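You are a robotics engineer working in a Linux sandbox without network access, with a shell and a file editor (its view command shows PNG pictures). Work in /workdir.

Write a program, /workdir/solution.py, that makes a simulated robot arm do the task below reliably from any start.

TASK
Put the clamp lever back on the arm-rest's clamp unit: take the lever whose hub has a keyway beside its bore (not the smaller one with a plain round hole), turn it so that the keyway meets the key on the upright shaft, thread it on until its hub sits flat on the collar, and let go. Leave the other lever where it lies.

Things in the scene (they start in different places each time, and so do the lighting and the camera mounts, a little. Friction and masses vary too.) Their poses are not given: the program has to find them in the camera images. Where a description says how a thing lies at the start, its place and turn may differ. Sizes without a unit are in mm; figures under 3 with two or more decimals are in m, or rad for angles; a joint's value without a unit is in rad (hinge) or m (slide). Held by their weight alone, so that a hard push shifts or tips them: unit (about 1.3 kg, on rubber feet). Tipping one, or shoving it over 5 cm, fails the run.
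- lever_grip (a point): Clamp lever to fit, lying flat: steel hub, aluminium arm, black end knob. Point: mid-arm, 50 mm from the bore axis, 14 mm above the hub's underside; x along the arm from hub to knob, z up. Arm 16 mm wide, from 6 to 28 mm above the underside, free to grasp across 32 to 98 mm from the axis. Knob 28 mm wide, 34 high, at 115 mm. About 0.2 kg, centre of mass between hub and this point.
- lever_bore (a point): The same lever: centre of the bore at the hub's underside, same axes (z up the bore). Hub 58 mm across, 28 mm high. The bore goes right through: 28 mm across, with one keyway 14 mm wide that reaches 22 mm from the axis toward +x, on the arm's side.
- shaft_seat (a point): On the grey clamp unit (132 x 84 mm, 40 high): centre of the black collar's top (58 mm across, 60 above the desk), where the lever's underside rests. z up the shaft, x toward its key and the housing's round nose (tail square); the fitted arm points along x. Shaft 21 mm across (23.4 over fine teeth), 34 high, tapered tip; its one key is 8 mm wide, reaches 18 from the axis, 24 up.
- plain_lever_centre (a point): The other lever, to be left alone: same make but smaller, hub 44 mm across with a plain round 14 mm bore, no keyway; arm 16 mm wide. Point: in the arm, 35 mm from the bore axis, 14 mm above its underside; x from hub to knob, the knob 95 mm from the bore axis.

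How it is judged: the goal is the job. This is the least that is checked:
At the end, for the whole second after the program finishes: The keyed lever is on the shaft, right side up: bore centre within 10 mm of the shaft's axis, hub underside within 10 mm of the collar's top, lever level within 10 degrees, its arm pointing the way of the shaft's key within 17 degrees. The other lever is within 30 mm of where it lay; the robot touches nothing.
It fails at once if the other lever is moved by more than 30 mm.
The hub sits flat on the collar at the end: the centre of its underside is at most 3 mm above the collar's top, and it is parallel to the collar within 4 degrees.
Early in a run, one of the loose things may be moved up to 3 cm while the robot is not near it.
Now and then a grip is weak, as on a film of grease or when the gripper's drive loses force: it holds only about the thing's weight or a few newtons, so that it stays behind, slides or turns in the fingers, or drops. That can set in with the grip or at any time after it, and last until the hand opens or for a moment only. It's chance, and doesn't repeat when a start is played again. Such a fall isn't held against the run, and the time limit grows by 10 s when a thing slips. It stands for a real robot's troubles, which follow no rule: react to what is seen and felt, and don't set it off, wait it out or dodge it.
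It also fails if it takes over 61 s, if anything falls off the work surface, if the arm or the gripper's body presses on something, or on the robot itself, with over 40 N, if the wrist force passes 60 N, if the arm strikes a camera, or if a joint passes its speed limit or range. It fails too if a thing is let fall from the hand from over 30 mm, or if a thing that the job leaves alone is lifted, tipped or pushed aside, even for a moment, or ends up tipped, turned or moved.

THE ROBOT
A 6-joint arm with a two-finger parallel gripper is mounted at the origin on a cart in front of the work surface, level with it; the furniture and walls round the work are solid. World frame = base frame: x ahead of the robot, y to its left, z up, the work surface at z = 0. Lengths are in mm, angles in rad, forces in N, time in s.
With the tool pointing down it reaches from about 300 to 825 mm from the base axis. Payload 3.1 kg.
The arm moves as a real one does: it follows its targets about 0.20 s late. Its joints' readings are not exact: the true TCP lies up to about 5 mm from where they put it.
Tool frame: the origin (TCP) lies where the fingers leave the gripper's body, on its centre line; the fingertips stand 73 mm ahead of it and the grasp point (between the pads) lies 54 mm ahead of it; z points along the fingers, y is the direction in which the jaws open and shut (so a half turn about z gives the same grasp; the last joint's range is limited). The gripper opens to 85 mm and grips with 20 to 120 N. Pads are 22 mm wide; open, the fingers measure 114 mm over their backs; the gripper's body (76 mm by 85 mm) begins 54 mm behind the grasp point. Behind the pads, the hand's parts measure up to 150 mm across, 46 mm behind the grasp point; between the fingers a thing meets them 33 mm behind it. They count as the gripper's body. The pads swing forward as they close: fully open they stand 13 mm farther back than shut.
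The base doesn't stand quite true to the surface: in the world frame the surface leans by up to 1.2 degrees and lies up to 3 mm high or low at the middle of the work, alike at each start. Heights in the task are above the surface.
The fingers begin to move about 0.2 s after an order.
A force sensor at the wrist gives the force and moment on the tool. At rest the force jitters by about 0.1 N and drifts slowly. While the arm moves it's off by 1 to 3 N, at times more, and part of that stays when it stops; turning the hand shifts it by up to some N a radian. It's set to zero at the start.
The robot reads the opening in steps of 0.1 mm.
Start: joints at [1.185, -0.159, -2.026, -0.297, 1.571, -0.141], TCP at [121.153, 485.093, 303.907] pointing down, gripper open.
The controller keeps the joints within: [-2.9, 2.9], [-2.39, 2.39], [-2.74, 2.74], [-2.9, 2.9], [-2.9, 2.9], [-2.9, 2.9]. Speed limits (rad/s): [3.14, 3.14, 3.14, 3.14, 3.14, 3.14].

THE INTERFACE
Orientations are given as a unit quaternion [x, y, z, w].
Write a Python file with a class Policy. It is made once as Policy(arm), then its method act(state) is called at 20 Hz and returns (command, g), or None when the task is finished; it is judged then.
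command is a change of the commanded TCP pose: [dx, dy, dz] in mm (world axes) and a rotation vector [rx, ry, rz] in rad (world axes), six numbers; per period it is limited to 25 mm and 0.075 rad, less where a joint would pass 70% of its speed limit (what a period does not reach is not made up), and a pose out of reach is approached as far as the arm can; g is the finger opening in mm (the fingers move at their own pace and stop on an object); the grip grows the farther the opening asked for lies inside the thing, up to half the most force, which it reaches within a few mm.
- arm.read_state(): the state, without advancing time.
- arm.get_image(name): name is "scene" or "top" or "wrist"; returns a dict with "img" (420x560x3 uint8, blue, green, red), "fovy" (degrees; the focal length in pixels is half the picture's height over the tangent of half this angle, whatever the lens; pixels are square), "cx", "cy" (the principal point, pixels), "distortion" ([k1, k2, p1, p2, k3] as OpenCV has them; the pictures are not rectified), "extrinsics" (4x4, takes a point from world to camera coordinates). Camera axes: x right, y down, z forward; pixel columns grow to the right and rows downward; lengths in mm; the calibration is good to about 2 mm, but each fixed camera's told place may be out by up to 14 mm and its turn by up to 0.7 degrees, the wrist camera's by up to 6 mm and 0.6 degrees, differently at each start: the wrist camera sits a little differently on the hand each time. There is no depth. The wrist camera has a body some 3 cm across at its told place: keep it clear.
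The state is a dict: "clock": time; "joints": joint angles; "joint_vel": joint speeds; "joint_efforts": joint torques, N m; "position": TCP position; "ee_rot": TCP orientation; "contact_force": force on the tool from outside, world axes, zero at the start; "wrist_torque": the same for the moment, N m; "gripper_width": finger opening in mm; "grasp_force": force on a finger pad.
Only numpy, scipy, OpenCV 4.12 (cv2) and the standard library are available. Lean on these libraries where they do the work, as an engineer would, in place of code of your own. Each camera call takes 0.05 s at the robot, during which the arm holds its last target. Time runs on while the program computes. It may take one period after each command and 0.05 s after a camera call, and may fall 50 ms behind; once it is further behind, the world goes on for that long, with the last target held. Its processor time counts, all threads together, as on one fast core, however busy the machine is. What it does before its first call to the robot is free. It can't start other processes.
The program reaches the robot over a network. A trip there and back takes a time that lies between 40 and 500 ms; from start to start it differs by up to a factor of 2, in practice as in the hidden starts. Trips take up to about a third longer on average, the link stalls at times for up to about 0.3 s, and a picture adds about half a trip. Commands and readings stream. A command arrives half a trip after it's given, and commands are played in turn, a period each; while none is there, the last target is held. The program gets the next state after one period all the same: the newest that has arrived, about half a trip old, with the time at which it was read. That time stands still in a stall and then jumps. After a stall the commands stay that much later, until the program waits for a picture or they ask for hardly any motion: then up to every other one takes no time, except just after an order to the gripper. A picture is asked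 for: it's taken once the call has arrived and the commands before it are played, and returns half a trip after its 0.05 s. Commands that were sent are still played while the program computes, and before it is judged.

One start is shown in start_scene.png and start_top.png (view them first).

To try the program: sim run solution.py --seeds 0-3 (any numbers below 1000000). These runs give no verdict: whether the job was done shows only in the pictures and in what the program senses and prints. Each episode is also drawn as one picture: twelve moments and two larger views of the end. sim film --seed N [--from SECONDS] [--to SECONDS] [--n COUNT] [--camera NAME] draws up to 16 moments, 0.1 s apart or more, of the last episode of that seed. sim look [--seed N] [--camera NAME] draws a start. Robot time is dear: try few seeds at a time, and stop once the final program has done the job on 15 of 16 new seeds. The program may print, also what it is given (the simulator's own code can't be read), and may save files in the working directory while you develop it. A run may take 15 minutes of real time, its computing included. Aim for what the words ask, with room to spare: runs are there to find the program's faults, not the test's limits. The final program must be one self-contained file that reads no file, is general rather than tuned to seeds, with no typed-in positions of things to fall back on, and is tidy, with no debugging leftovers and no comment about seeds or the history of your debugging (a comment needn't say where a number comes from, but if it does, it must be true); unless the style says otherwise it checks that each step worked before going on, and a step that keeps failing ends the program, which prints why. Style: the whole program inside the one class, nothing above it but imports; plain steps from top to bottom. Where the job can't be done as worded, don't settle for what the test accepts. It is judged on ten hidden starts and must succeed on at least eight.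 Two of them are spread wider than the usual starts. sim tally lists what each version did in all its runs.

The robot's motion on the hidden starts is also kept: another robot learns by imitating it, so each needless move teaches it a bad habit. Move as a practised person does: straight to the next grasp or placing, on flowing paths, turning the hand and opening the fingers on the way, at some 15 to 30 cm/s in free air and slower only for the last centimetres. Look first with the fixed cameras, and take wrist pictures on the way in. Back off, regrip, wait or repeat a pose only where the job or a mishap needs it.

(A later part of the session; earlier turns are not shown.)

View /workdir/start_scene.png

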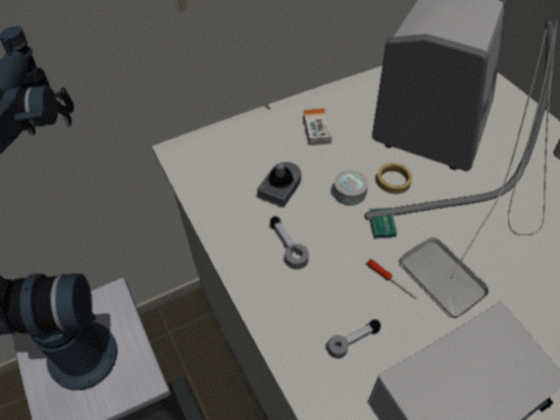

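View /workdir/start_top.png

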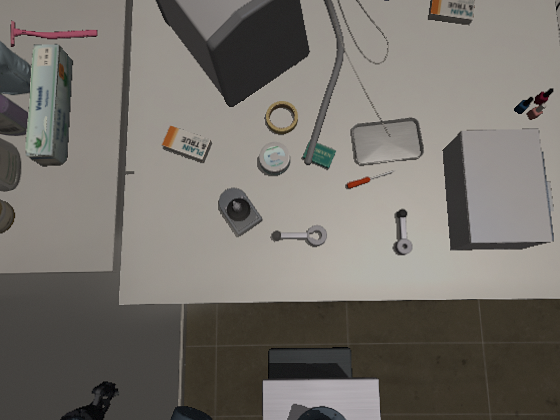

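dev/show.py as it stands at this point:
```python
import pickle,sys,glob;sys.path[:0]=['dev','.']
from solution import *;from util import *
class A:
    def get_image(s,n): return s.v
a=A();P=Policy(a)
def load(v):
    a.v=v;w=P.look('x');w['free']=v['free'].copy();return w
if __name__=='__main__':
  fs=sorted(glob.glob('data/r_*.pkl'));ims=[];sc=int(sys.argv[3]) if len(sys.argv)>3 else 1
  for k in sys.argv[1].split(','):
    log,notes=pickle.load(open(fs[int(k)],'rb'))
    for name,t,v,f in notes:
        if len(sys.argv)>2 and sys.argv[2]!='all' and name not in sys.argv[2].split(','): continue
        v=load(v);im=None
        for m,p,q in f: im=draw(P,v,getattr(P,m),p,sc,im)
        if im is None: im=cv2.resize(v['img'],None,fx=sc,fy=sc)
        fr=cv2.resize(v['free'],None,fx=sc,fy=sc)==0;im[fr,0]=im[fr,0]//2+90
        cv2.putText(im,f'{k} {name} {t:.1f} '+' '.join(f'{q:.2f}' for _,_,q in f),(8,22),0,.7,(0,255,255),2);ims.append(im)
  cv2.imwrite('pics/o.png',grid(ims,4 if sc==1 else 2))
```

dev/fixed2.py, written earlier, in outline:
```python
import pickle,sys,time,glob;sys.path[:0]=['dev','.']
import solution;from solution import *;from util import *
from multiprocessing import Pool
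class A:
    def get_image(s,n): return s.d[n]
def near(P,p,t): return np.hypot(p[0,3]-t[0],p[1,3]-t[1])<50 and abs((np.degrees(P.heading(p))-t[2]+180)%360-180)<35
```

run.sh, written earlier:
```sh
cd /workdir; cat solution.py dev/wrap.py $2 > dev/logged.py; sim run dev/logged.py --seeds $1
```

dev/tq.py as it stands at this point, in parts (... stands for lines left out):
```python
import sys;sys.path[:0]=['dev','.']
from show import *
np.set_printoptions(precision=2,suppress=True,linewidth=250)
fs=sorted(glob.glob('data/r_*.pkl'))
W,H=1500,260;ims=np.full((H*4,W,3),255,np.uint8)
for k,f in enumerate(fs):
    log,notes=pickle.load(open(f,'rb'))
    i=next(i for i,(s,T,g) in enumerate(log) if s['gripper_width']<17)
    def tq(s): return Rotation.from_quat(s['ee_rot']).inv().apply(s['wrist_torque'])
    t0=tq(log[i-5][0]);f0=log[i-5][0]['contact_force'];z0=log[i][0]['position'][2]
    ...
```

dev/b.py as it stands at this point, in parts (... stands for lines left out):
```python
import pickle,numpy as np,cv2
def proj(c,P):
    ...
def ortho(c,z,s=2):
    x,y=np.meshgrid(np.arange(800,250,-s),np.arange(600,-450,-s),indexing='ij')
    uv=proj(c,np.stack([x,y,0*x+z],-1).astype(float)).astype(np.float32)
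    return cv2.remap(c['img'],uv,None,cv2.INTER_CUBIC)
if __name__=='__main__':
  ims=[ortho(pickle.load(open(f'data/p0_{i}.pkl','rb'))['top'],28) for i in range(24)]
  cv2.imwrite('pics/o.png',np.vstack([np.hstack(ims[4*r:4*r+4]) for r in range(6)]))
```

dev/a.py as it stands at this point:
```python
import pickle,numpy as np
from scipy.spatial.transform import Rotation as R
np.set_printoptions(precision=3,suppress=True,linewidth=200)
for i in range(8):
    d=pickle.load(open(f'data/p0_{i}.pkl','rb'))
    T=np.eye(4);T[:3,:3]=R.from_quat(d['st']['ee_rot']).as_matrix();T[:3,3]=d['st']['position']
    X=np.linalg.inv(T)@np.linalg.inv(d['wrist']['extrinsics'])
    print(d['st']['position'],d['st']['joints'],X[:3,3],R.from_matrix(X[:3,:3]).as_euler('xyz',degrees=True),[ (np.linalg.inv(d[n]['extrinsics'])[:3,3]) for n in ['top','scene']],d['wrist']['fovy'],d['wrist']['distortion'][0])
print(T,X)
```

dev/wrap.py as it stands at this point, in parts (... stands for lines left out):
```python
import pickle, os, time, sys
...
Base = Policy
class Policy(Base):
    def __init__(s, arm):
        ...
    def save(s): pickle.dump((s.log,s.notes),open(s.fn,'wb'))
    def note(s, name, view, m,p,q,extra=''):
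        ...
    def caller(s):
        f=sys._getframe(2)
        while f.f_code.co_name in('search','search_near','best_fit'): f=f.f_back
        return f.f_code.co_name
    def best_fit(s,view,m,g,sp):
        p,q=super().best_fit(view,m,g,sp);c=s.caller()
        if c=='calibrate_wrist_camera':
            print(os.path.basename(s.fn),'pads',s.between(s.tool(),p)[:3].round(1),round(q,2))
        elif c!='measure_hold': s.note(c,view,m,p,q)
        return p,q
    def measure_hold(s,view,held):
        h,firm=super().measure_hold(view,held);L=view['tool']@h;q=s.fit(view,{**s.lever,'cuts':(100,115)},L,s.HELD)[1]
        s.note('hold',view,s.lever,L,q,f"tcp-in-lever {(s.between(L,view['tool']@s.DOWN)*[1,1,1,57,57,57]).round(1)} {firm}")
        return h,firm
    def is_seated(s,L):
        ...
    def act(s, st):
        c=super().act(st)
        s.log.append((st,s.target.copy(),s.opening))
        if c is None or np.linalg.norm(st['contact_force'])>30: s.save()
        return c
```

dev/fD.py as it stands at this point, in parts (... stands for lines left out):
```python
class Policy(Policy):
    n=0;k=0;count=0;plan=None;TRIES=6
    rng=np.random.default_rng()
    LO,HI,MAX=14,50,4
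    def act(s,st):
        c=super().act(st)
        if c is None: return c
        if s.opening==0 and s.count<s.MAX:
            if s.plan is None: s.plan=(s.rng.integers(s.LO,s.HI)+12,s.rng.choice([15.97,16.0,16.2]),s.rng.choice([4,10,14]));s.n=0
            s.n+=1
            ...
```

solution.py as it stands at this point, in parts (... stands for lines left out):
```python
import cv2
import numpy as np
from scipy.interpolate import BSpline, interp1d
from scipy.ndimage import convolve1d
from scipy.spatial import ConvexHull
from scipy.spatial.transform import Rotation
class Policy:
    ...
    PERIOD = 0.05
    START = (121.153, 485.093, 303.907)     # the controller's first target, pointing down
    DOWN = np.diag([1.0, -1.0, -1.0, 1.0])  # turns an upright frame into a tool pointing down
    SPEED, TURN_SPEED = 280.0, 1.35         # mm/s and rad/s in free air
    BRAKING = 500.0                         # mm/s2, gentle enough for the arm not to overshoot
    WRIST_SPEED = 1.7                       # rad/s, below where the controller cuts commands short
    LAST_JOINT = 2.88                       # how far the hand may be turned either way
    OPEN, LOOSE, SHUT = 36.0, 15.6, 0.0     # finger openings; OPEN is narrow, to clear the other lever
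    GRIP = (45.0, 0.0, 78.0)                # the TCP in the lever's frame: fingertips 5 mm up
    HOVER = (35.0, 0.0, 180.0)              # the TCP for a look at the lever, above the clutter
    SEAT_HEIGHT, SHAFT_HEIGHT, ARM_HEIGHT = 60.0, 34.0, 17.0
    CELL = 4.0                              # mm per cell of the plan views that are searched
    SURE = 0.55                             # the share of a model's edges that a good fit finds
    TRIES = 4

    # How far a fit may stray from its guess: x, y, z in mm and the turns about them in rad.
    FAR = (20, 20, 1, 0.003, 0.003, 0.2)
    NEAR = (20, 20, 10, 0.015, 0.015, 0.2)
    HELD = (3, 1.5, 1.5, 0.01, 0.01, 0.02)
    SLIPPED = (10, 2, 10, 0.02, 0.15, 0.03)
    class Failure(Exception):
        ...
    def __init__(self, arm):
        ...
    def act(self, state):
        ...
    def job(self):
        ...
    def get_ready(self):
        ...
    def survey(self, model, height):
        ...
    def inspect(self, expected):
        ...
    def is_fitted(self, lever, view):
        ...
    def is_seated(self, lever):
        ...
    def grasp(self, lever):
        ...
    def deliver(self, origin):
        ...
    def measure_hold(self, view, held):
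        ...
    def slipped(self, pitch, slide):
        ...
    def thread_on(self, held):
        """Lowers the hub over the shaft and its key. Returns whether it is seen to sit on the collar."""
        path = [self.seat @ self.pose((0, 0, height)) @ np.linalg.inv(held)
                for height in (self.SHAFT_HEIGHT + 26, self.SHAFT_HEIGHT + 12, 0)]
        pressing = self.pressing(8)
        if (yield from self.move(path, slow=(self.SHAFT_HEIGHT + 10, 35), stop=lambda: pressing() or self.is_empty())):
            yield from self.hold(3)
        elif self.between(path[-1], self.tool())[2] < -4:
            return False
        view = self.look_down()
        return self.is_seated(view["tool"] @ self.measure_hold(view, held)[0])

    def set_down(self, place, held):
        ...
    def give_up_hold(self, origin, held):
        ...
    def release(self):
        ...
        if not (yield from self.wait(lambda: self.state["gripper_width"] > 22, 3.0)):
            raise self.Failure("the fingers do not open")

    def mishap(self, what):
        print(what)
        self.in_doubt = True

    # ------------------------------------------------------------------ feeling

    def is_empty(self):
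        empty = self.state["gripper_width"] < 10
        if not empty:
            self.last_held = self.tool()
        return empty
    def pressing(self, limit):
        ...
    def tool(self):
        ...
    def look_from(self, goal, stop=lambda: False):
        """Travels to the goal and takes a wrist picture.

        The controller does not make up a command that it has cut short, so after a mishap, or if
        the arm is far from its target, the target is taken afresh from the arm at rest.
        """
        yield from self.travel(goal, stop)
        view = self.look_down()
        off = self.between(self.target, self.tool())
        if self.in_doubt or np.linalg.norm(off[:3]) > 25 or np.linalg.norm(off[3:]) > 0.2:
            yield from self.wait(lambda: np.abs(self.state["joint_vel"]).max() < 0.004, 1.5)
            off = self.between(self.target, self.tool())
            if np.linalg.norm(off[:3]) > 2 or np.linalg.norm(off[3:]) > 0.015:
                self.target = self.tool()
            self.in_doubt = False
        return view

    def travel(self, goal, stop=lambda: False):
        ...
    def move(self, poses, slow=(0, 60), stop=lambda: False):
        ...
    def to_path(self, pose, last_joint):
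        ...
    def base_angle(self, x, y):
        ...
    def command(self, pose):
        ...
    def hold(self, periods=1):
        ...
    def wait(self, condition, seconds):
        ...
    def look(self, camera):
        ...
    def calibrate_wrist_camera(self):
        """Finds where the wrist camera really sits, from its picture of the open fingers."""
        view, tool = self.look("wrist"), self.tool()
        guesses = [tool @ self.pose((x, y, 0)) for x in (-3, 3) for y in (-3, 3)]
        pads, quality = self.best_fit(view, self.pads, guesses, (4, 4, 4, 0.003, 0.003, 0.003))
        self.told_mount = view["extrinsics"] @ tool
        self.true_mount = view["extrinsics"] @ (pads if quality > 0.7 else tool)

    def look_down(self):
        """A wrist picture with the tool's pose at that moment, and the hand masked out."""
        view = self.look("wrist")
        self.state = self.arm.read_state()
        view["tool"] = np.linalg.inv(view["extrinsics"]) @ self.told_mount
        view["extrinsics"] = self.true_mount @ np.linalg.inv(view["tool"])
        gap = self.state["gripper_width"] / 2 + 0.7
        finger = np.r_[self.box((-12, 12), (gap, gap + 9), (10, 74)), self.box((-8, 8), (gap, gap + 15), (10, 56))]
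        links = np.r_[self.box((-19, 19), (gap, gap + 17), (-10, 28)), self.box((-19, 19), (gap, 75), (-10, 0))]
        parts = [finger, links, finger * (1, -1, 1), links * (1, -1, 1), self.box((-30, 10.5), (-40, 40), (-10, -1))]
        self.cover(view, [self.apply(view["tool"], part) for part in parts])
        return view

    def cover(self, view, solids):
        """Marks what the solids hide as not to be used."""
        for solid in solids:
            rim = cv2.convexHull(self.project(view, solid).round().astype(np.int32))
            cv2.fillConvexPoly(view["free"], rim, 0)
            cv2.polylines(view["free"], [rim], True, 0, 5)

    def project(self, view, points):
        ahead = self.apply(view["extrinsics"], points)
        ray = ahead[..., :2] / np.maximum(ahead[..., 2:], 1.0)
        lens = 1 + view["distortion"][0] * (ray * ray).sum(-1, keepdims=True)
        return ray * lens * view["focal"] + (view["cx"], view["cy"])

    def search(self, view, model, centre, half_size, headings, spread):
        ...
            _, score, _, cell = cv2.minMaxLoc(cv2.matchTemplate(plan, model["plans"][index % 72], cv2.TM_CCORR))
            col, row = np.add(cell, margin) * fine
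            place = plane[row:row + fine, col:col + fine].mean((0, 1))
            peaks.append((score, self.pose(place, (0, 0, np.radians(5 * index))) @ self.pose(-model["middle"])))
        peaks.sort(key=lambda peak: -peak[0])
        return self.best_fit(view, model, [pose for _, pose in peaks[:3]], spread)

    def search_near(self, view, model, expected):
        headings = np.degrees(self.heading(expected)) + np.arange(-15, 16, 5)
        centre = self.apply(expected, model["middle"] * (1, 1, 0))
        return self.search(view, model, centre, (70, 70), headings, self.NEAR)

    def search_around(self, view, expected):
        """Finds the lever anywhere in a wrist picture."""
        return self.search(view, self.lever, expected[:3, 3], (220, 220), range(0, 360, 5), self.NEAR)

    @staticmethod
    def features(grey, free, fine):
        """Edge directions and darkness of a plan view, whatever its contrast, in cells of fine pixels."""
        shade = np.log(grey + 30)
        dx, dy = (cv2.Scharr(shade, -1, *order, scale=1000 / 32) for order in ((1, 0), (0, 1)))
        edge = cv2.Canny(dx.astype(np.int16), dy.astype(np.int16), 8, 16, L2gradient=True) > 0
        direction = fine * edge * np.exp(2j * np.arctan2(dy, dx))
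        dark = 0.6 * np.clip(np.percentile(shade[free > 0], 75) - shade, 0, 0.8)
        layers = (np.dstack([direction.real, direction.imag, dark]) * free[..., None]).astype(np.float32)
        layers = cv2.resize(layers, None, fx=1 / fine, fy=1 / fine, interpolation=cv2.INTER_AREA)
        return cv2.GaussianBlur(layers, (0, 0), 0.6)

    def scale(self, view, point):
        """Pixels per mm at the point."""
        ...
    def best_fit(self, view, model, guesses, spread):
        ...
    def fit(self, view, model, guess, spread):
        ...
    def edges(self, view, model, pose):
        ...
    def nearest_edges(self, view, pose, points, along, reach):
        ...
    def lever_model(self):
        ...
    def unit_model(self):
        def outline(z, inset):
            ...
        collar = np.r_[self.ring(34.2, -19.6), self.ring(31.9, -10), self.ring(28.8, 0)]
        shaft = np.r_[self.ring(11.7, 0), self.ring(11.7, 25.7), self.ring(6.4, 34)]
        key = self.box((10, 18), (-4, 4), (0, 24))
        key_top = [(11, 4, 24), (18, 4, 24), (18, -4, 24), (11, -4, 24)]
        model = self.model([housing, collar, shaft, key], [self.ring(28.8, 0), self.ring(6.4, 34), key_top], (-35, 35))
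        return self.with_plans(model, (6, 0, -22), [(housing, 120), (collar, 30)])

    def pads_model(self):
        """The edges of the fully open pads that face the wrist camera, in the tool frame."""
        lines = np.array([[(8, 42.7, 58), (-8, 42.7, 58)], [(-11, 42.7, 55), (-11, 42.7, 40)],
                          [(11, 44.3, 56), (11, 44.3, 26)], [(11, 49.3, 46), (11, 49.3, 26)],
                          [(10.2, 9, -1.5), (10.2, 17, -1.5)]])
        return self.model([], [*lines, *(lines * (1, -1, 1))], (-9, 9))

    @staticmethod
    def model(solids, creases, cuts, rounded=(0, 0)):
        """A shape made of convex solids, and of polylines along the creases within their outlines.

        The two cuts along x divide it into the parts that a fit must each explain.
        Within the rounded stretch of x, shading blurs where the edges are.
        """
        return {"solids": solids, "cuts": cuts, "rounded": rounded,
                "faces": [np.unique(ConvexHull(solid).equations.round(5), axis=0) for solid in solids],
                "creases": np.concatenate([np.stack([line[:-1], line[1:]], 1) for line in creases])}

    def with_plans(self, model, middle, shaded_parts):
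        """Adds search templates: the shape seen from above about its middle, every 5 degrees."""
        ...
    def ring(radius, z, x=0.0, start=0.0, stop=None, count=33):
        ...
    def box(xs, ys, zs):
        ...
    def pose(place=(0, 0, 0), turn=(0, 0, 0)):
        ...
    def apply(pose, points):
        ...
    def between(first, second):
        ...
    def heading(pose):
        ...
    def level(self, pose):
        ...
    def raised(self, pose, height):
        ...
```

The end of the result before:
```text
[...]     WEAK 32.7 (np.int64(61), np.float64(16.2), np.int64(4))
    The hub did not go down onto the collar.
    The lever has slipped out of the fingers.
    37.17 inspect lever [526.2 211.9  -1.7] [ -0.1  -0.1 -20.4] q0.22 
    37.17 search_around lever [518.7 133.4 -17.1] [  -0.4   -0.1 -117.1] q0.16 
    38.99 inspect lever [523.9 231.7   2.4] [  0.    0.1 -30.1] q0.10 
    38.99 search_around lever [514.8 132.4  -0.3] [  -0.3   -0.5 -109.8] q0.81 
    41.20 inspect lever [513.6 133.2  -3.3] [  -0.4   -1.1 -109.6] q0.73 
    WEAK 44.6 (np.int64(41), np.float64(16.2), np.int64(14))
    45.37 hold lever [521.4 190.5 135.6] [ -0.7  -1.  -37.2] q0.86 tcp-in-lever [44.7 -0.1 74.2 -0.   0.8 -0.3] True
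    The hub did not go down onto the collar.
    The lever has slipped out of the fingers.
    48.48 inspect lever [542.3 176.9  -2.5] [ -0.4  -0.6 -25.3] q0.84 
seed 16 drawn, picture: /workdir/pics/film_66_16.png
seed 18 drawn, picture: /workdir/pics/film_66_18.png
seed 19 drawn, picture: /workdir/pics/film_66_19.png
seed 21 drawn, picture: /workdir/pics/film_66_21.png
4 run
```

```bash
cd /workdir; python3 - <<'E'
import sys;sys.path[:0]=['dev','.']
from show import *
ims=[]
for f in sorted(glob.glob('data/r_*.pkl'))[-4:]:
    log,notes=pickle.load(open(f,'rb'))
    for n in notes:
        if (n[0]=='inspect' and round(n[1],1) in(16.7,11.9,12.0,48.5,41.2,41.3,37.1,37.0)) or (n[0]=='hold' and round(n[1],1) in(10.0,10.4,32.7,22.8)):
            im=draw(P,load(n[2]),P.lever,n[3][0][1],1);cv2.putText(im,f'{f[-8:-4]} {n[0]} {n[1]:.1f}',(8,22),0,.7,(0,255,255),2);ims.append(im)
cv2.imwrite('pics/o.png',grid(ims,4))
E
```

View /workdir/pics/o.png

View /workdir/pics/film_66_21.png

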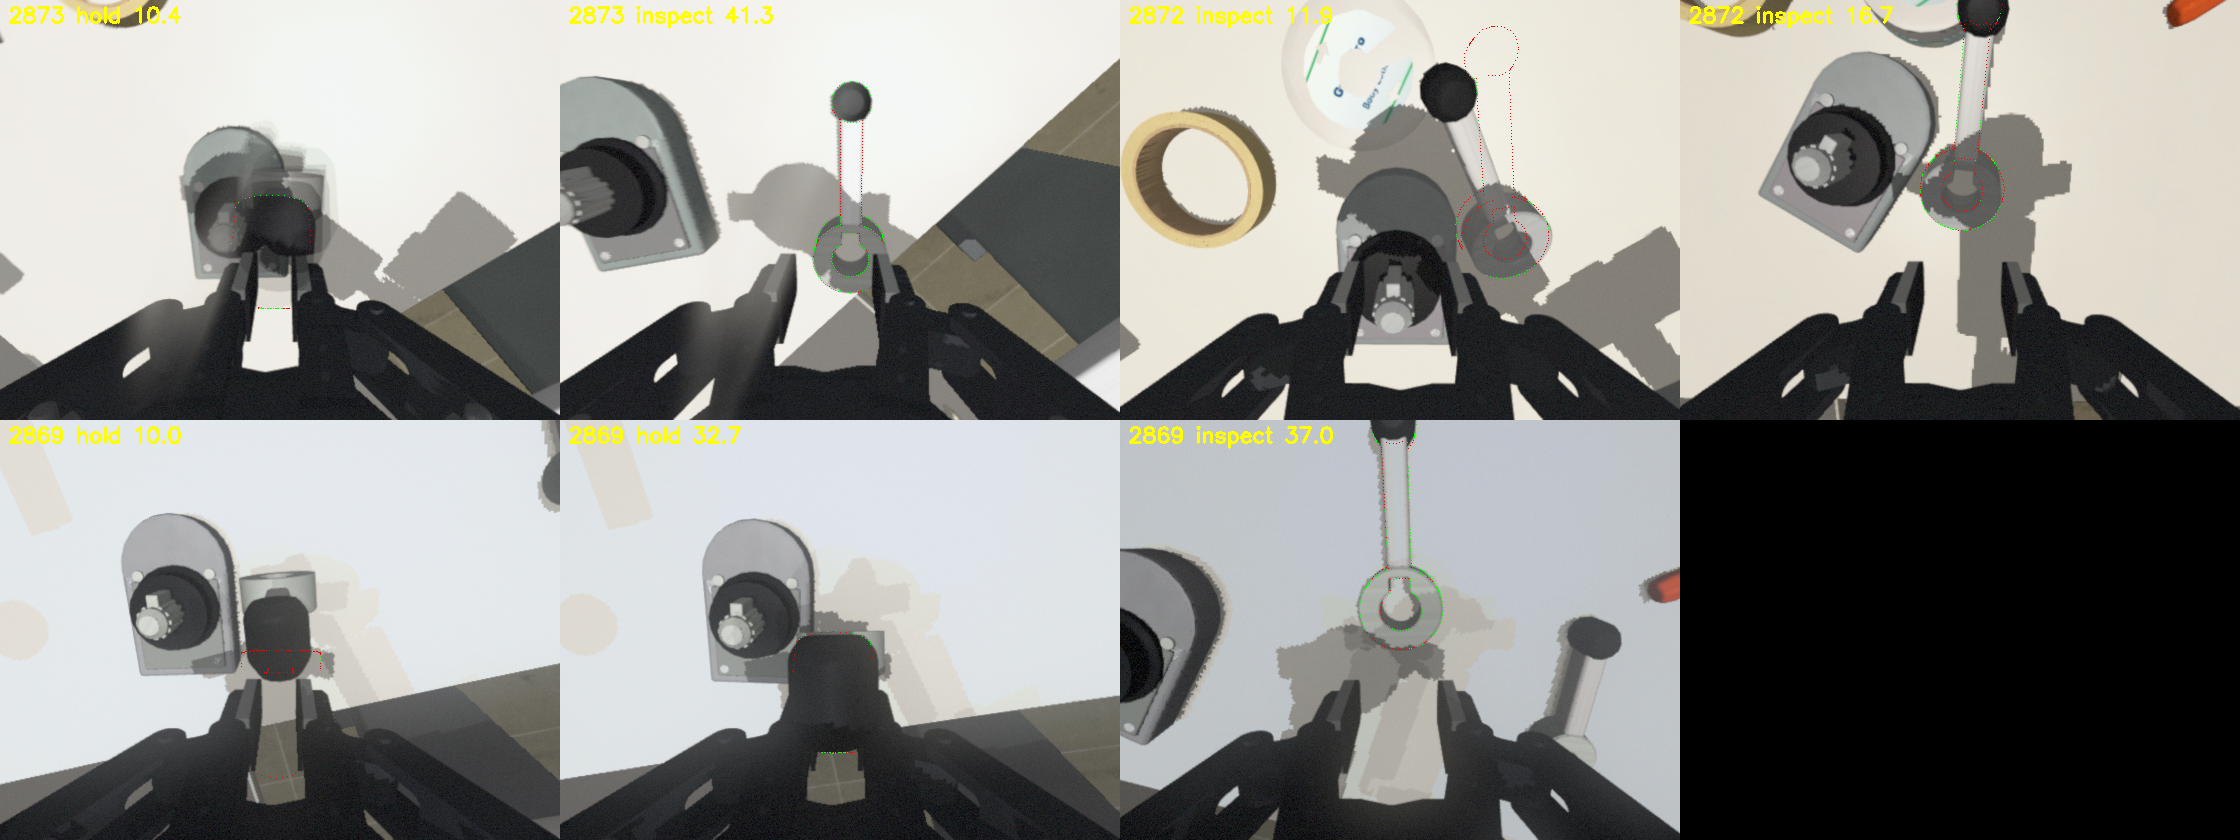

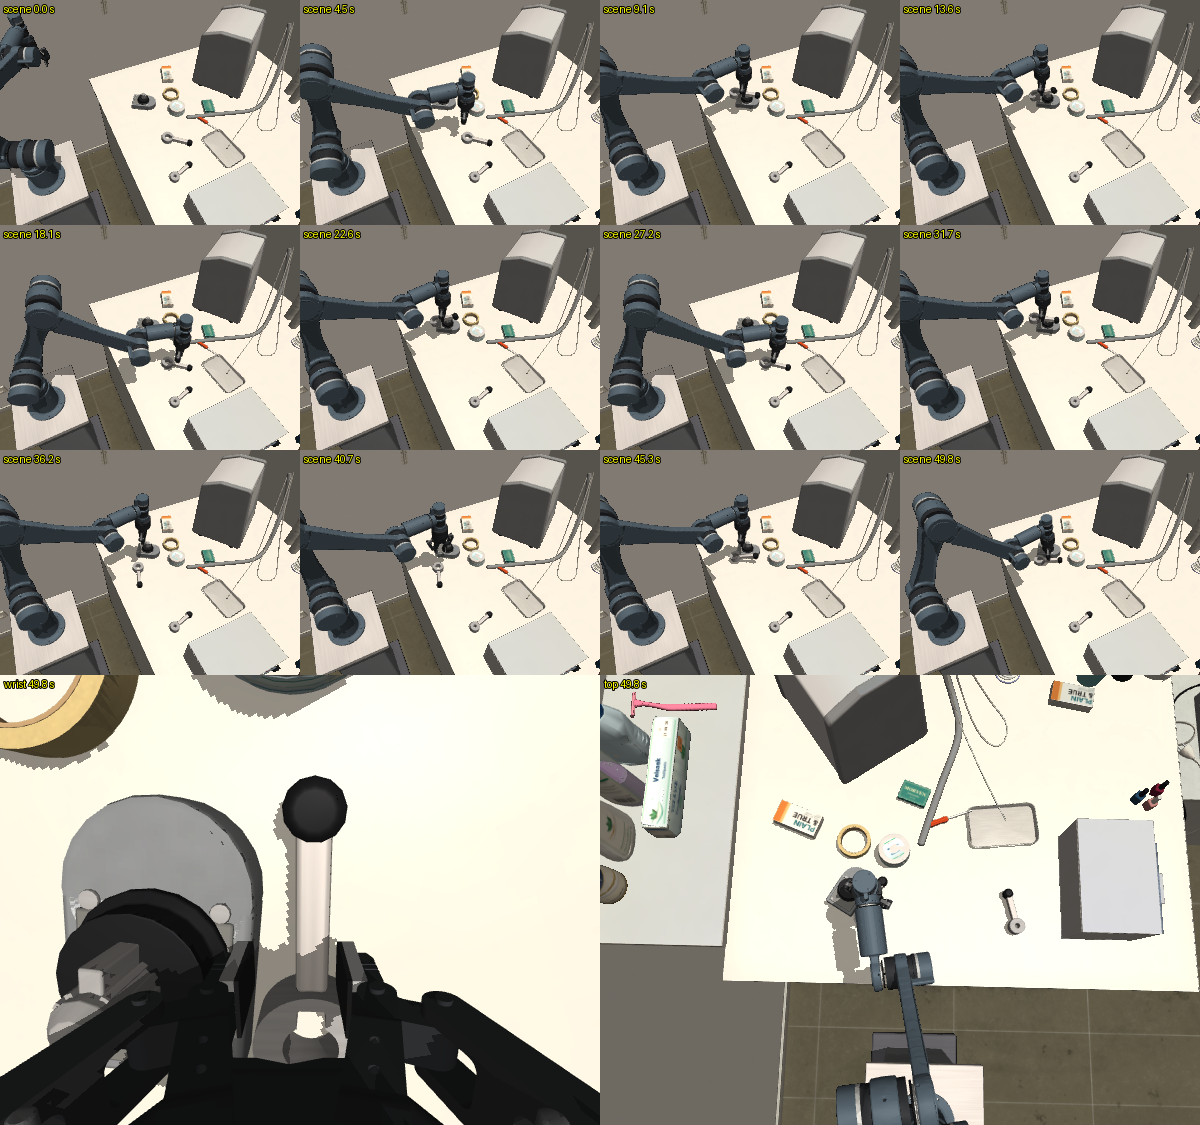

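```bash
cd /workdir; cat > dev/fixed3.py <<'E'
import sys;sys.path[:0]=['dev','.']
from fixed2 import *
def run(i):
    a=A();P=Policy(a);a.d=pickle.load(open(f'data/p0_{i}.pkl','rb'));o=[]
    for cam in ['top','scene']:
        v=P.look(cam);T,q=P.search(v,P.lever,(560,0,0),(260,540),range(0,360,10),P.FAR);ok=near(P,T,truth[i])
        U,qu=P.search(v,P.unit,(560,0,60),(260,540),range(0,360,10),P.FAR)
        qf=P.fit(v,P.unit,U@P.pose((12,0,0),(0,0,np.pi)),P.FAR)[1]
        P.cover(v,[P.apply(T,s) for s in P.lever['solids']]);b=P.search(v,P.lever,(560,0,0),(260,540),range(0,360,10),P.FAR)[1]
        P.cover(v,[P.apply(U,s) for s in P.unit['solids']]);bu=P.search(v,P.unit,(560,0,60),(260,540),range(0,360,10),P.FAR)[1]
        o+=[q*ok,b,qu,qf,bu]
    return o
r=np.array(Pool(4).map(run,range(24)))
for k,n in enumerate([c+x for c in('top ','scene ') for x in('lever','other','unit','flipped','otherunit')]): print(n,np.sort(r[:,k])[[0,1,2,3,12,-3,-2,-1]])
E
OMP_NUM_THREADS=1 python3 dev/fixed3.py; sed -n '/def job/,/# ---.* seeing/p' solution.py | head -5
```

```text
top lever [0.68 0.74 0.77 0.78 0.84 0.89 0.9  0.9 ]
top other [0.05 0.06 0.11 0.11 0.21 0.41 0.43 0.44]
top unit [0.57 0.6  0.6  0.67 0.84 0.9  0.91 0.91]
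top flipped [0.11 0.12 0.12 0.14 0.29 0.34 0.34 0.34]
top otherunit [0.   0.   0.   0.   0.26 0.35 0.35 0.39]
scene lever [0.43 0.46 0.64 0.66 0.79 0.84 0.86 0.89]
scene other [0.12 0.12 0.12 0.12 0.16 0.25 0.29 0.3 ]
scene unit [0.18 0.56 0.64 0.65 0.8  0.86 0.87 0.89]
scene flipped [0.   0.16 0.18 0.19 0.25 0.32 0.37 0.37]
scene otherunit [0.03 0.06 0.08 0.09 0.16 0.25 0.29 0.76]
    def job(self):
        self.get_ready()
        lever = self.survey(self.lever, 0.0)
        self.seat = self.survey(self.unit, self.SEAT_HEIGHT)
        for tries_left in range(self.TRIES, -1, -1):
```

```bash
cd /workdir; python3 - <<'E'
s=open('solution.py').read()
a=s.index("    def job(self):");b=s.index("    # ------------------------------------------------------------------ feeling")
s=s[:a]+'''    def job(self):
        self.get_ready()
        lever = yield from self.inspect(self.survey())
        self.rest = self.level(lever)
        for _ in range(self.TRIES):
            held = yield from self.grasp(lever)
            if held is not None:
                lever = yield from self.deliver(lever, held)
            lever = yield from self.inspect(lever)
            if self.is_fitted(lever):
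                print("The lever is on the shaft, flat on the collar.")
                return
        raise self.Failure(f"the lever is not on the shaft after {self.TRIES} tries")

    def get_ready(self):
        self.opening, self.in_doubt = self.OPEN, False
        self.target = self.pose(self.START, (0, 0, self.heading(self.tool()))) @ self.DOWN
        x, y, _ = self.state["position"]
        self.shoulder = np.hypot(x, y) * np.sin(np.arctan2(y, x) - self.state["joints"][0])
        self.calibrate_wrist_camera()

    def survey(self):
        """Finds the unit's seat and the keyed lever with the fixed cameras. Returns the lever's pose."""
        views = {}
        self.seat, quality = self.search_desk(self.unit, self.SEAT_HEIGHT, views)
        if quality < self.LIKELY:
            raise self.Failure("the clamp unit cannot be found")
        lever, quality = self.search_desk(self.lever, 0.0, views)
        if quality < self.LIKELY:
            raise self.Failure("the keyed lever cannot be found")
        return lever

    def inspect(self, expected):
        """Hovers over the lever, in line with it, and returns its exact pose."""
        extra_height = 0
        for _ in range(self.TRIES + 1):
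            yield from self.look_from(self.raised(self.level(expected) @ self.pose(self.HOVER) @ self.DOWN, extra_height))
            lever, quality = self.allow_tilt(*self.search_near(self.lever, expected))
            if quality > self.SURE and not extra_height:
                return lever
            if quality <= self.SURE:
                lever, quality = self.allow_tilt(*self.search_around(self.lever, expected))
            if quality <= self.SURE:
                lever, quality = self.search_desk(self.lever, 0.0, {})
            if quality > self.SURE:
                expected, extra_height = lever, 0
            elif extra_height:
                break
            else:
                extra_height = 130
        raise self.Failure("the keyed lever cannot be found lying right side up")

    def grasp(self, lever):
        """Takes the lever by its arm. Returns its pose in the tool frame, or None if the grasp failed."""
        place, self.opening, is_clear = self.choose_grip(lever)
        grip = self.pose(place) @ self.DOWN
        descent = [lever @ self.raised(grip, height) for height in (58, 32, 0)]
        if (yield from self.move(descent, slow=(10, 60) if is_clear else (50, 15), stop=self.pressing(12))):
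            for self.opening in range(26, 13, -2):  # gently, as a skewed lever would jolt the wrist
                yield from self.hold()
            self.opening = self.SHUT
            yield from self.wait(lambda: self.state["grasp_force"] > 30 or self.is_empty(), 1.8)
            if self.state["grasp_force"] > 30 and 10 < self.state["gripper_width"] < 18:
                return np.linalg.inv(grip)
            yield from self.release()
        self.mishap("The grasp failed.")
        return None

    def choose_grip(self, lever):
        """Where to grip and how far to open: by the hub, unless the unit is in the hand's way there."""
        x, _, z = self.GRIP
        options = [((along, 0, height), opening) for height, opening in ((z, self.OPEN), (z, 27), (z + 8, 27))
                   for along in np.arange(x, 88, 10.5)]
        gaps = []
        for place, opening in options:
            tool = np.linalg.inv(self.seat) @ lever @ self.pose(place) @ self.DOWN
            gaps.append(min(self.gap(self.apply(tool, part), solid)
                            for part in self.hand(opening) for solid in self.unit["solids"]))
            if gaps[-1] > 2:
                return place, opening, True
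        return *options[np.argmax(gaps)], False

    def deliver(self, origin, held):
        """Carries the lever to the shaft and threads it on. Returns where it should be once let go."""
        side = 1 if self.between(self.seat, origin)[1] > 0 else -1
        lookout = self.pose(np.multiply(self.LOOKOUT, (1, side, 1))) @ self.DOWN
        for _ in range(self.TRIES):
            yield from self.look_from(self.level(self.seat) @ lookout, stop=self.is_empty)
            if self.is_empty():
                break
            held, is_level = self.measure_hold(held)
            if not is_level:
                print("The lever has turned in the fingers: laying it down to grasp it afresh.")
                if (yield from self.lay_down(held)):
                    return self.rest
                break
            if not self.measure_seat(self.view["tool"] @ held):
                continue
            if (yield from self.thread_on(held)):
                yield from self.release()
                return self.seat
            self.mishap("The hub did not go down onto the collar.")
            if self.is_empty():
                break
        else:
            yield from self.lay_down(held)
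            raise self.Failure("the lever does not go onto the shaft")
        print("The lever has slipped out of the fingers.")
        return (yield from self.look_for_fallen(self.last_held @ held, origin))

    def measure_hold(self, expected):
        """The lever's pose in the tool frame, and whether it is level enough to be threaded on."""
        tool = self.view["tool"]
        model = {**self.lever, "cuts": (100, 115)}  # the fingers hide the hub, so the knob counts double
        lever, quality = self.fit(self.view, model, tool @ expected, self.HELD)
        if quality <= self.SURE:
            guesses = [tool @ self.hanging(along, pitch)
                       for along in range(37, 98, 10) for pitch in np.arange(-0.9, 0.5, 0.15)]
            lever, quality = self.best_fit(self.view, model, guesses, self.SLIPPED)
        if quality <= self.SURE:
            return self.hanging(93, -1.3), False  # out of sight: it dangles from its knob
        _, _, z, _, pitch, _ = self.between(lever, tool @ self.DOWN)
        return np.linalg.inv(tool) @ lever, abs(pitch) < 0.06 and z < self.GRIP[2] + 12

    def hanging(self, along, pitch):
        """The lever in the tool frame when it is pinched that far along its arm and has swung by the pitch."""
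        pinch = self.pose((0, 0, self.GRIP[2] - self.ARM_HEIGHT)) @ self.DOWN
        return pinch @ self.pose(turn=(0, pitch, 0)) @ self.pose((-along, 0, -self.ARM_HEIGHT))

    def measure_seat(self, lever):
        """Finds the unit beside the held lever. Returns whether it was seen well enough to go on."""
        self.cover([self.apply(lever, solid) for solid in self.lever["solids"]])
        seat, quality = self.search_near(self.unit, self.seat)
        if quality > self.SURE:
            self.seat = seat
            return True
        seat, quality = self.search_around(self.unit, self.seat)
        if quality <= self.LIKELY:
            seat, quality = self.search_desk(self.unit, self.SEAT_HEIGHT, {})
        if quality > self.LIKELY:
            self.seat = seat
        return False

    def thread_on(self, held):
        """Lowers the hub over the shaft and its key. Returns whether it is seen to sit on the collar."""
        path = [self.seat @ self.pose((0, 0, height)) @ np.linalg.inv(held)
                for height in (self.SHAFT_HEIGHT + 30, self.SHAFT_HEIGHT + 12, 0)]
        pressing = self.pressing(8)
        if (yield from self.move(path, slow=(self.SHAFT_HEIGHT + 10, 35), stop=lambda: pressing() or self.is_empty())):
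            yield from self.hold(3)
        elif self.is_empty() or self.state["position"][2] > path[-1][2, 3] + 4:
            return False
        self.look_down()
        return self.is_seated(self.view["tool"] @ self.measure_hold(held)[0])

    def is_fitted(self, lever):
        """Whether the last picture shows the lever on the collar, wherever the unit now stands."""
        if np.linalg.norm(self.between(self.seat, lever)[:3]) < 250:
            self.cover([self.apply(lever, solid) for solid in self.lever["solids"]])
            seat, quality = self.best_fit(self.view, self.unit, [self.seat, lever], self.NEAR)
            if quality > self.SURE:
                self.seat = seat
        return self.is_seated(lever)

    def is_seated(self, lever):
        off = self.between(self.seat, lever)
        return np.hypot(*off[:2]) < 6 and off[2] < 4 and np.hypot(*off[3:5]) < 0.07 and abs(off[5]) < 0.25

    def lay_down(self, held):
        """Lays the lever where it first lay, swinging it down about the hub's rim if it hangs.

        Returns False if it fell on the way there.
        """
        reach, rim = self.GRIP[2] - self.ARM_HEIGHT, np.array([-29, 0, 0])
        pinch = self.apply(np.linalg.inv(held), (0, 0, reach)).clip((0, 0, self.ARM_HEIGHT), (115, 0, 30))
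        pitch = min(np.arctan2(held[2, 0], held[0, 0]), 0)
        arc = [self.rest @ self.pose(self.apply(self.pose(rim, (0, angle, 0)), pinch - rim) + (0, 0, reach)) @ self.DOWN
               for angle in np.linspace(pitch, 0, 6)]
        if not (yield from self.travel(self.raised(arc[0], 45), stop=self.is_empty)):
            return False
        self.opening = self.LOOSE
        yield from self.move([self.raised(arc[0], 10), *arc], slow=(200, 60), stop=self.pressing(20))
        yield from self.hold(4)
        yield from self.release()
        return True

    def look_for_fallen(self, last_held, origin):
        """Where to expect the lever after it has left the fingers at last_held."""
        self.opening = self.OPEN
        if np.linalg.norm(last_held[:3, 3] - origin[:3, 3]) < 60:
            return origin
        below = self.raised(self.level(last_held), self.rest[2, 3] - last_held[2, 3])
        yield from self.look_from(self.raised(below @ self.pose(self.HOVER) @ self.DOWN, 130))
        lever, quality = self.allow_tilt(*self.search_around(self.lever, below))
        if quality <= self.SURE:
            lever, quality = self.search_desk(self.lever, 0.0, {})
        return lever if quality > self.SURE else below

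    def release(self):
        self.opening = self.OPEN
        if not (yield from self.wait(lambda: self.state["gripper_width"] > 22, 3.0)):
            raise self.Failure("the fingers do not open")

    def mishap(self, what):
        print(what)
        self.in_doubt = True

'''+s[b:]
s=s.replace('''        view = self.look_down()
        off = self.between(self.target, self.tool())''','''        self.look_down()
        off = self.between(self.target, self.tool())''').replace('''            self.in_doubt = False
        return view
''','''            self.in_doubt = False
''')
a=s.index("    def look_down(self):");b=s.index("    def project(")
s=s[:a]+'''    def look_down(self):
        """Takes the wrist picture self.view, with the tool's pose at that moment and the hand masked out."""
        self.view = self.look("wrist")
        self.state = self.arm.read_state()
        tool = np.linalg.inv(self.view["extrinsics"]) @ self.told_mount
        self.view.update(tool=tool, extrinsics=self.true_mount @ np.linalg.inv(tool))
        self.cover([self.apply(tool, part) for part in self.hand(self.state["gripper_width"] + 1.4)])

    def cover(self, solids):
        """Marks what the solids hide in the wrist picture as not to be used."""
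        for solid in solids:
            rim = cv2.convexHull(self.project(self.view, solid).round().astype(np.int32))
            cv2.fillConvexPoly(self.view["free"], rim, 0)
            cv2.polylines(self.view["free"], [rim], True, 0, 5)

'''+s[b:]
a=s.index("    def search_near(");b=s.index("    @staticmethod\n    def features")
s=s[:a]+'''    def search_desk(self, model, height, views):
        """Finds a thing anywhere in reach with the top camera, or failing that with the scene camera."""
        fits = []
        for camera in ("top", "scene"):
            if camera not in views:
                views[camera] = self.look(camera)
            fits.append(self.search(views[camera], model, (560, 0, height), (260, 540), range(0, 360, 10), self.FAR))
            if fits[-1][1] > self.SURE:
                break
        return max(fits, key=lambda fit: fit[1])

    def search_near(self, model, expected):
        """Finds a thing in the wrist picture, a few cm and degrees from where it is expected."""
        headings = np.degrees(self.heading(expected)) + np.arange(-15, 16, 5)
        centre = self.apply(expected, model["middle"] * (1, 1, 0))
        return self.search(self.view, model, centre, (70, 70), headings, self.NEAR)

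    def search_around(self, model, expected):
        """Finds a thing anywhere in the wrist picture."""
        return self.search(self.view, model, expected[:3, 3], (220, 220), range(0, 360, 5), self.NEAR)

    def allow_tilt(self, lever, quality):
        """Improves on a middling fit of the lever if it does not lie flat, but rests on something."""
        if not 0.2 < quality < self.SURE + 0.15:
            return lever, quality
        eye, middle = np.linalg.inv(self.view["extrinsics"])[:3, 3], self.apply(lever, self.lever["middle"])
        guesses = [self.pose((eye - middle) * nearer) @ lever @ self.pose(self.lever["middle"], (0, pitch, 0))
                   @ self.pose(-self.lever["middle"]) for nearer in (0, 0.07, 0.15) for pitch in np.arange(-0.45, 0.5, 0.15)]
        tilted = self.best_fit(self.view, self.lever, guesses, self.TILTED)
        return tilted if tilted[1] > quality + 0.12 else (lever, quality)

'''+s[b:]
s=s.replace('''    def pads_model(self):''','''    def hand(self, opening):
        """Convex parts that enclose the fingers, their links and the palm, in the tool frame."""
        y = opening / 2
        finger = np.r_[self.box((-12, 12), (y, y + 9), (10, 74)), self.box((-8, 8), (y, y + 15), (10, 56))]
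        links = np.r_[self.box((-19, 19), (y, y + 17), (-10, 28)), self.box((-15, 15), (y, 72), (-10, 12))]
        return [finger, links, finger * (1, -1, 1), links * (1, -1, 1), self.box((-30, 10.5), (-40, 40), (-10, -1))]

    def pads_model(self):''')
s=s.replace('''    @staticmethod
    def ring(''','''    @staticmethod
    def gap(first, second):
        """A lower bound on the distance between two convex solids; negative if they may overlap."""
        return max((b @ faces[:, :3].T + faces[:, 3]).min(0).max()
                   for faces, b in ((ConvexHull(first).equations, second), (ConvexHull(second).equations, first)))

    @staticmethod
    def ring(''')
s=s.replace("    SURE = 0.55                             # the share of a model's edges that a good fit finds","    SURE, LIKELY = 0.55, 0.35               # shares of a model's edges that a fit must find")
s=s.replace("    SEAT_HEIGHT, SHAFT","    LOOKOUT = (-15.0, 65.0, 162.0)          # the TCP for a look at the shaft, in the unit's frame\n    SEAT_HEIGHT, SHAFT")
s=s.replace("    HELD = (","    TILTED = (20, 20, 20, 0.1, 0.15, 0.2)\n    HELD = (")
open('solution.py','w').write(s)
w=open('dev/wrap.py').read()
w=w.replace("('search','search_near','best_fit')","('search','search_near','best_fit')").replace("""    def measure_hold(s,view,held):
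        h,firm=super().measure_hold(view,held);""","""    def choose_grip(s,L):
        r=super().choose_grip(L)
        if r[0][0]!=45 or r[1]!=36: print('     grip',r)
        return r
    def measure_hold(s,held):
        view=s.view;h,firm=super().measure_hold(held);""").replace("if c is None or np.linalg.norm(st['contact_force'])>30: s.save()","if c is None or np.linalg.norm(st['contact_force'])>30 or len(s.notes)!=getattr(s,'nn',0) and len(s.notes)>9: s.save();s.nn=len(s.notes)")
open('dev/wrap.py','w').write(w)
E
python3 - <<'E'
import sys,time;sys.path[:0]=['dev','.']
from show import *
np.set_printoptions(precision=2,suppress=True,linewidth=200)
f=[f for f in glob.glob('data/r_*2872.pkl')][0];log,notes=pickle.load(open(f,'rb'))
for n in notes[4:]:
    if 'tool' in n[2] and n[0]!='hold':
        P.view=load(n[2]);t=time.time();p,q=P.allow_tilt(*P.fit(P.view,P.lever,n[3][0][1],P.NEAR));print(n[0],round(n[1],1),round(n[3][0][2],2),round(q,2),p[:3,3],Rotation.from_matrix(p[:3,:3]).as_euler('xyz',degrees=True),round(time.time()-t,2))
P.seat=P.pose((607.3,217,52.5),(0,0,np.radians(-33)))
for L in[P.pose((542.3,176.9,-2.5),(0,0,np.radians(-25.3))),P.seat,P.pose((500,-100,0))]:
    t=time.time();print(P.choose_grip(L),time.time()-t)
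E
```

```text
deliver 9.0 0.83 0.07 [597.32 124.97  61.93] [ -1.    -0.08 -33.32] 0.01
inspect 11.9 0.15 0.13 [581.79  49.9   12.54] [ -0.51  -0.44 -25.87] 0.01
search_around 11.9 0.35 0.84 [577.2   48.12   4.12] [ -0.02 -17.5   -6.78] 0.17
inspect 13.7 0.11 0.11 [576.24  48.75   9.32] [ -0.47  -0.37 -21.71] 0.01
search_around 13.7 0.42 0.84 [577.85  48.11   4.79] [ -0.52 -17.93  -6.67] 0.16
inspect 16.7 0.53 0.78 [578.07  47.64   4.78] [ -0.53 -17.36  -6.46] 0.17
search_around 16.7 0.52 0.51 [576.87  48.07  11.74] [ 0.53 -0.15 -5.5 ] 0.17
inspect 18.4 0.53 0.84 [577.96  47.77   4.93] [ -0.67 -17.13  -6.65] 0.16
search_around 18.4 0.53 0.84 [577.96  47.77   4.93] [ -0.67 -17.13  -6.65] 0.16
inspect 22.0 0.19 0.19 [ 455.92 -246.57    3.2 ] [  0.18   0.14 -13.97] 0.01
search_around 22.0 0.2 0.19 [ 455.92 -246.57    3.21] [  0.19   0.14 -13.97] 0.01
inspect 23.7 0.19 0.05 [ 460.13 -246.49   19.89] [  0.03   0.01 -28.74] 0.01
search_around 23.7 0.22 0.4 [ 444.38 -252.41  -32.27] [ -3.84 -27.93  -7.34] 0.17
inspect 26.9 0.36 0.83 [577.77  48.67   3.44] [ -0.84 -17.47  -6.79] 0.16
search_around 26.9 0.35 0.83 [577.77  48.67   3.45] [ -0.83 -17.47  -6.79] 0.16
((np.float64(87.0), 0, 78.0), 27, False) 0.09005999565124512
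((np.float64(45.0), 0, 78.0), 36.0, True) 0.0059163570404052734
((np.float64(45.0), 0, 78.0), 36.0, True) 0.005841255187988281
```

```bash
cd /workdir; python3 - <<'E'
s=open('solution.py').read()
s=s.replace("""        tilted = self.best_fit(self.view, self.lever, guesses, self.TILTED)
        return tilted if tilted[1] > quality + 0.12 else (lever, quality)
""","""        tilted, better = self.best_fit(self.view, self.lever, guesses, self.TILTED)
        above_desk = self.apply(tilted, [(0, 0, 0), (115, 0, 0)])[:, 2].min() > -18
        return (tilted, better) if above_desk and better > quality + 0.12 else (lever, quality)
""")
open('solution.py','w').write(s)
E
sed -i 's/LO,HI,MAX=14,50,4/LO,HI,MAX=30,62,2/' dev/fD.py
bash dev/run.sh 18,21,25 dev/fD.py | grep -v -e pads -e printed -e measure_seat -e is_fitted -e drawn
sed 's/LO,HI,MAX=30,62,2/LO,HI,MAX=60,82,2/' dev/fD.py > dev/fD2.py; bash dev/run.sh 5,11,15 dev/fD2.py | grep -v -e pads -e printed -e measure_seat -e is_fitted -e drawn
```

```text
seed 18: ran (37.84 s, 4.17 s of it while the program computed)
  peaks (forces smoothed over 0.04 s; joint_speed as a share of its limit): {'wrist_N': 44.45, 'joint_speed': 0.53}
    0.00 search_desk unit [587.2 137.3  60. ] [ -0.    0.  -33.8] q0.90 
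    0.00 search_desk lever [ 554.1 -155.5   -0.1] [ 0.   0.  40.7] q0.91 
    4.86 inspect lever [ 548.5 -166.7   -0.7] [-0.1  0.6 40.1] q0.86 
    9.07 hold lever [501.  113.  141.7] [ -0.    0.3 -32.2] q0.80 tcp-in-lever [45.  -0.1 78.2  0.  -0.   0.5] True
    WEAK 9.2 (np.int64(49), np.float64(16.0), np.int64(4))
    The hub did not go down onto the collar.
    11.97 hold lever [548.5  86.8  60.1] [ -1.  -74.3 -33.3] q0.03 tcp-in-lever [151.8  -0.   33.3   0.   74.1  -0. ] False
    The lever has turned in the fingers: laying it down to grasp it afresh.
    19.77 inspect lever [ 587.9 -148.    -0.8] [-0.2  0.6 45.5] q0.83 
         seated False [ 145.6 -232.3  -59.7    0.4   -0.1   79.5] F [ 1.2  1.1 -0.1]
    24.05 hold lever [514.9 105.4 138.9] [  0.1   0.1 -31.5] q0.80 tcp-in-lever [44.8  0.  78.6  0.  -0.   0.3] True
    WEAK 25.1 (np.int64(68), np.float64(16.2), np.int64(14))
    The hub did not go down onto the collar.
    The lever has slipped out of the fingers.
    28.36 search_around lever [595.4 125.1   8.8] [ 0.2  0.2 -8. ] q0.34 
    28.36 allow_tilt lever [596.9 120.6  71.4] [-0.1 16.  -9.6] q0.48 
    28.36 search_desk lever [614.9 148.   -0. ] [-0.  -0.   3.7] q0.34 
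    28.36 search_desk lever [631.7 167.    0.1] [  0.   -0.  -23.7] q0.22 
    31.41 inspect lever [570.8 155.7  -3.3] [ -0.    0.  -19.8] q0.19 
    31.41 search_around lever [601.7 127.   -4.8] [ 0.1 -0.  -5.6] q0.27 
    31.41 allow_tilt lever [605.3 118.8  58.6] [ 4.4 27.7 -2.1] q0.40 
    31.41 search_desk lever [645.1 128.1  -0. ] [  0.   0. 177.] q0.51 
    31.41 search_desk lever [ 451.5 -254.9   -0. ] [ -0.    0.  -21.6] q0.18 
    34.52 inspect lever [604.5 139.9   9.8] [  0.1  -0.  -19.6] q0.28 
    34.52 allow_tilt lever [603.4 133.   68.4] [  5.4  10.4 -17.5] q0.40 
    34.52 search_around lever [603.  135.9  10.7] [ -0.1  -0.1 -17.6] q0.35 
    34.52 allow_tilt lever [603.5 129.   13.7] [ -5.4   0.1 -13.9] q0.44 
    34.52 search_desk lever [614.7 148.3  -0. ] [-0.  -0.   3.5] q0.31 
    34.52 search_desk lever [631.7 166.9   0.1] [  0.   -0.  -23.5] q0.21 
    Stopped: the keyed lever cannot be found lying right side up
seed 21: ran (23.31 s, 2.96 s of it while the program computed)
  peaks (forces smoothed over 0.04 s; joint_speed as a share of its limit): {'wrist_N': 10.69, 'joint_speed': 0.23}
    0.00 search_desk unit [602.9 230.9  60.1] [ -0.   -0.  -33.4] q0.72 
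    0.00 search_desk lever [616.3 -41.3   0. ] [ -0.   -0.  -41.1] q0.81 
    5.08 inspect lever [599.2 -50.2  -2.4] [ -0.5   0.4 -41.8] q0.91 
    9.51 hold lever [517.2 204.7 142.5] [ -0.    0.1 -33. ] q0.89 tcp-in-lever [45.1  0.6 78.  -0.1  0.1 -0.4] True
    WEAK 9.6 (np.int64(51), np.float64(16.2), np.int64(14))
    The hub did not go down onto the collar.
    The lever has slipped out of the fingers.
    13.32 search_around lever [608.9 220.8  -0.4] [ -0.5   0.1 -35.3] q0.41 
    13.32 allow_tilt lever [606.8 224.6  16.4] [  3.5   8.5 -34.6] q0.52 
    13.32 search_desk lever [ 544.8 -237.    -0. ] [-0.  -0.  19.6] q0.19 
    13.32 search_desk lever [ 521.2 -252.9   -0.1] [ 0.   0.  15.9] q0.39 
    16.70 inspect lever [609.3 212.6   3.7] [  0.   -0.  -29.1] q0.24 
    16.70 allow_tilt lever [610.4 211.4  55.7] [ -4.   25.7 -29.6] q0.51 
    16.70 search_around lever [609.3 221.7   0.8] [ -0.2  -0.1 -34.9] q0.22 
    16.70 allow_tilt lever [608.4 219.5  65.1] [  2.9  24.9 -32.9] q0.42 
    16.70 search_desk lever [ 544.8 -237.    -0. ] [-0.  -0.  19.6] q0.19 
    16.70 search_desk lever [652.5 282.4   0. ] [-0.  -0.  50.1] q0.34 
    20.32 inspect lever [608.8 220.6   1. ] [ -0.4   0.2 -35.7] q0.42 
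    20.32 allow_tilt lever [609.1 220.1  75.3] [  1.1  20.7 -34.5] q0.56 
    21.79 inspect lever [606.1 219.1  53.2] [ -0.4   0.3 -33.5] q0.87 
         seated True [-1.6  1.5 -1.2  1.   0.8 -0.5] F [-0.7 -2.   0.1]
    The lever is on the shaft, flat on the collar.
seed 25: ran (23.84 s, 1.17 s of it while the program computed)
  peaks (forces smoothed over 0.04 s; joint_speed as a share of its limit): {'wrist_N': 23.28, 'joint_speed': 0.3}
    0.00 search_desk unit [482.4 186.7  59.9] [ -0.    0.  -11.5] q0.75 
    0.00 search_desk lever [ 400.  -223.5   -0.1] [ -0.    0.  -36.7] q0.82 
    5.03 inspect lever [ 406.7 -219.    -0. ] [  0.4   0.  -36.3] q0.85 
    9.60 hold lever [404.5 131.6 140.7] [  0.3   0.4 -11.4] q0.92 tcp-in-lever [46.3 -0.3 77.5 -0.   0.3 -0.5] True
    WEAK 10.1 (np.int64(64), np.float64(15.97), np.int64(14))
    The hub did not go down onto the collar.
    13.24 hold lever [406.9 164.9 137.5] [  0.1  -3.6 -11.4] q0.78 tcp-in-lever [60.1  0.3 74.6 -0.4  3.4  0.1] True
    The hub did not go down onto the collar.
    17.67 hold lever [394.3 166.4 132.9] [  0.3  -1.8 -11.5] q0.69 tcp-in-lever [60.4  0.3 78.9 -0.4  2.3 -0.3] True
    20.49 hold lever [475.8 211.1  55.4] [ -0.1   0.6 -11.7] q0.87 tcp-in-lever [60.4  0.4 85.8 -0.5  0.9 -0.3] True
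         seated True [2.4 2.4 1.2 0.6 0.6 0.3] F [-1.4 -0.7 21. ]
    22.36 inspect lever [474.9 211.4  52.5] [ -0.2  -0.  -11.6] q0.92 
         seated True [ 1.4  2.7 -1.9  0.4  0.3  0.3] F [-0.   0.6 -0.2]
    The lever is on the shaft, flat on the collar.
3 run
seed 5: ran (16.11 s, 0.65 s of it while the program computed)
  peaks (forces smoothed over 0.04 s; joint_speed as a share of its limit): {'wrist_N': 9.99, 'joint_speed': 0.22}
    0.00 search_desk unit [497.5 345.4  60. ] [ -0.    0.  -17.9] q0.88 
    0.00 search_desk lever [ 479.3 -169.4    0. ] [ -0.    0.  -10.1] q0.82 
    4.91 inspect lever [ 500.8 -181.     0.8] [ -0.1   0.4 -11.4] q0.92 
    9.88 hold lever [416.  297.5 143.3] [ -0.   -0.  -17.7] q0.86 tcp-in-lever [46.4  0.  76.5  0.   0.3  0.1] True
    WEAK 11.3 (np.int64(91), np.float64(16.0), np.int64(14))
    12.76 hold lever [498.4 348.2  52. ] [ -0.8   0.2 -17.7] q0.90 tcp-in-lever [44.1  0.2 77.8 -0.   0.1  0.1] True
         seated True [ 2.2  1.2  1.   0.3  0.2 -0.1] F [ 0.2 -3.4  9.7]
    14.63 inspect lever [498.5 349.   51.4] [  0.2   0.2 -17.8] q0.90 
         seated True [ 2.6  2.2 -0.4  0.3  0.4  0.6] F [ 3.5 -1.9  0.4]
    The lever is on the shaft, flat on the collar.
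seed 11: ran (19.07 s, 0.65 s of it while the program computed)
  peaks (forces smoothed over 0.04 s; joint_speed as a share of its limit): {'wrist_N': 12.87, 'joint_speed': 0.28}
    0.00 search_desk unit [466.2 316.   60.1] [ -0.1   0.  -38.2] q0.85 
    0.00 search_desk lever [509.  119.6   0. ] [   0.     0.  -110.5] q0.84 
    4.28 inspect lever [527.2  98.7  -3.2] [  -0.5   -0.1 -110.6] q0.90 
    8.39 hold lever [377.6 298.1 139.9] [ -0.2   0.3 -40.4] q0.90 tcp-in-lever [45.8 -0.  78.9 -0.   0.   0.1] True
    WEAK 10.2 (np.int64(81), np.float64(15.97), np.int64(4))
    11.29 hold lever [482.9 319.7  55.2] [ -0.8  -0.3 -37.4] q0.80 tcp-in-lever [46.1  0.  79.1 -0.   0.2 -0.2] True
         seated False [-0.4  2.9  4.2  0.7 -0.   0.4] F [-1.5  0.4 11.8]
    The hub did not go down onto the collar.
    13.17 hold lever [399.5 303.4 129.3] [ -0.6  -0.3 -37.9] q0.71 tcp-in-lever [46.5 -0.  79.5 -0.   0.3 -0. ] True
    15.88 hold lever [480.7 317.2  54.4] [ -1.1  -0.1 -37.8] q0.85 tcp-in-lever [46.6 -0.  79.5 -0.   0.5 -0.1] True
         seated True [-0.3  1.7  2.8  0.4 -0.   0.4] F [-2.7  1.4  9.1]
    17.61 inspect lever [480.9 317.6  52.5] [ -0.4   0.2 -38.2] q0.80 
         seated True [-0.4  1.9 -0.8  0.2  0.3  0.5] F [-1.   2.7  0.4]
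    The lever is on the shaft, flat on the collar.
seed 15: ran (13.98 s, 0.64 s of it while the program computed)
  peaks (forces smoothed over 0.04 s; joint_speed as a share of its limit): {'wrist_N': 4.03, 'joint_speed': 0.27}
    0.00 search_desk unit [639.6 257.2  60.1] [ -0.    0.  -36.8] q0.69 
    0.00 search_desk lever [503.1  85.3  -0. ] [  0.   -0.  -54.4] q0.80 
    4.06 inspect lever [491.6  58.3  -2.1] [  0.    0.4 -56.9] q0.79 
    8.03 hold lever [547.6 234.1 141.1] [  0.    0.2 -36.7] q0.85 tcp-in-lever [44.7  0.6 78.6 -0.1  0.1 -0.6] True
    WEAK 10.4 (np.int64(90), np.float64(16.0), np.int64(14))
    10.81 hold lever [638.9 253.   54.3] [ -0.8   0.2 -37.2] q0.90 tcp-in-lever [44.8 -0.  78.2 -0.1  0.1 -0.3] True
         seated True [ 0.2  1.1  1.4  0.  -0.1 -0.4] F [ 0.2 -3.5  0.3]
    12.53 inspect lever [638.3 254.6  54.2] [ -0.2   0.4 -37.5] q0.84 
         seated True [-1.4  2.7 -0.3  0.2  0.2 -0.9] F [ 0.8 -3.8  0.6]
    The lever is on the shaft, flat on the collar.
3 run
```

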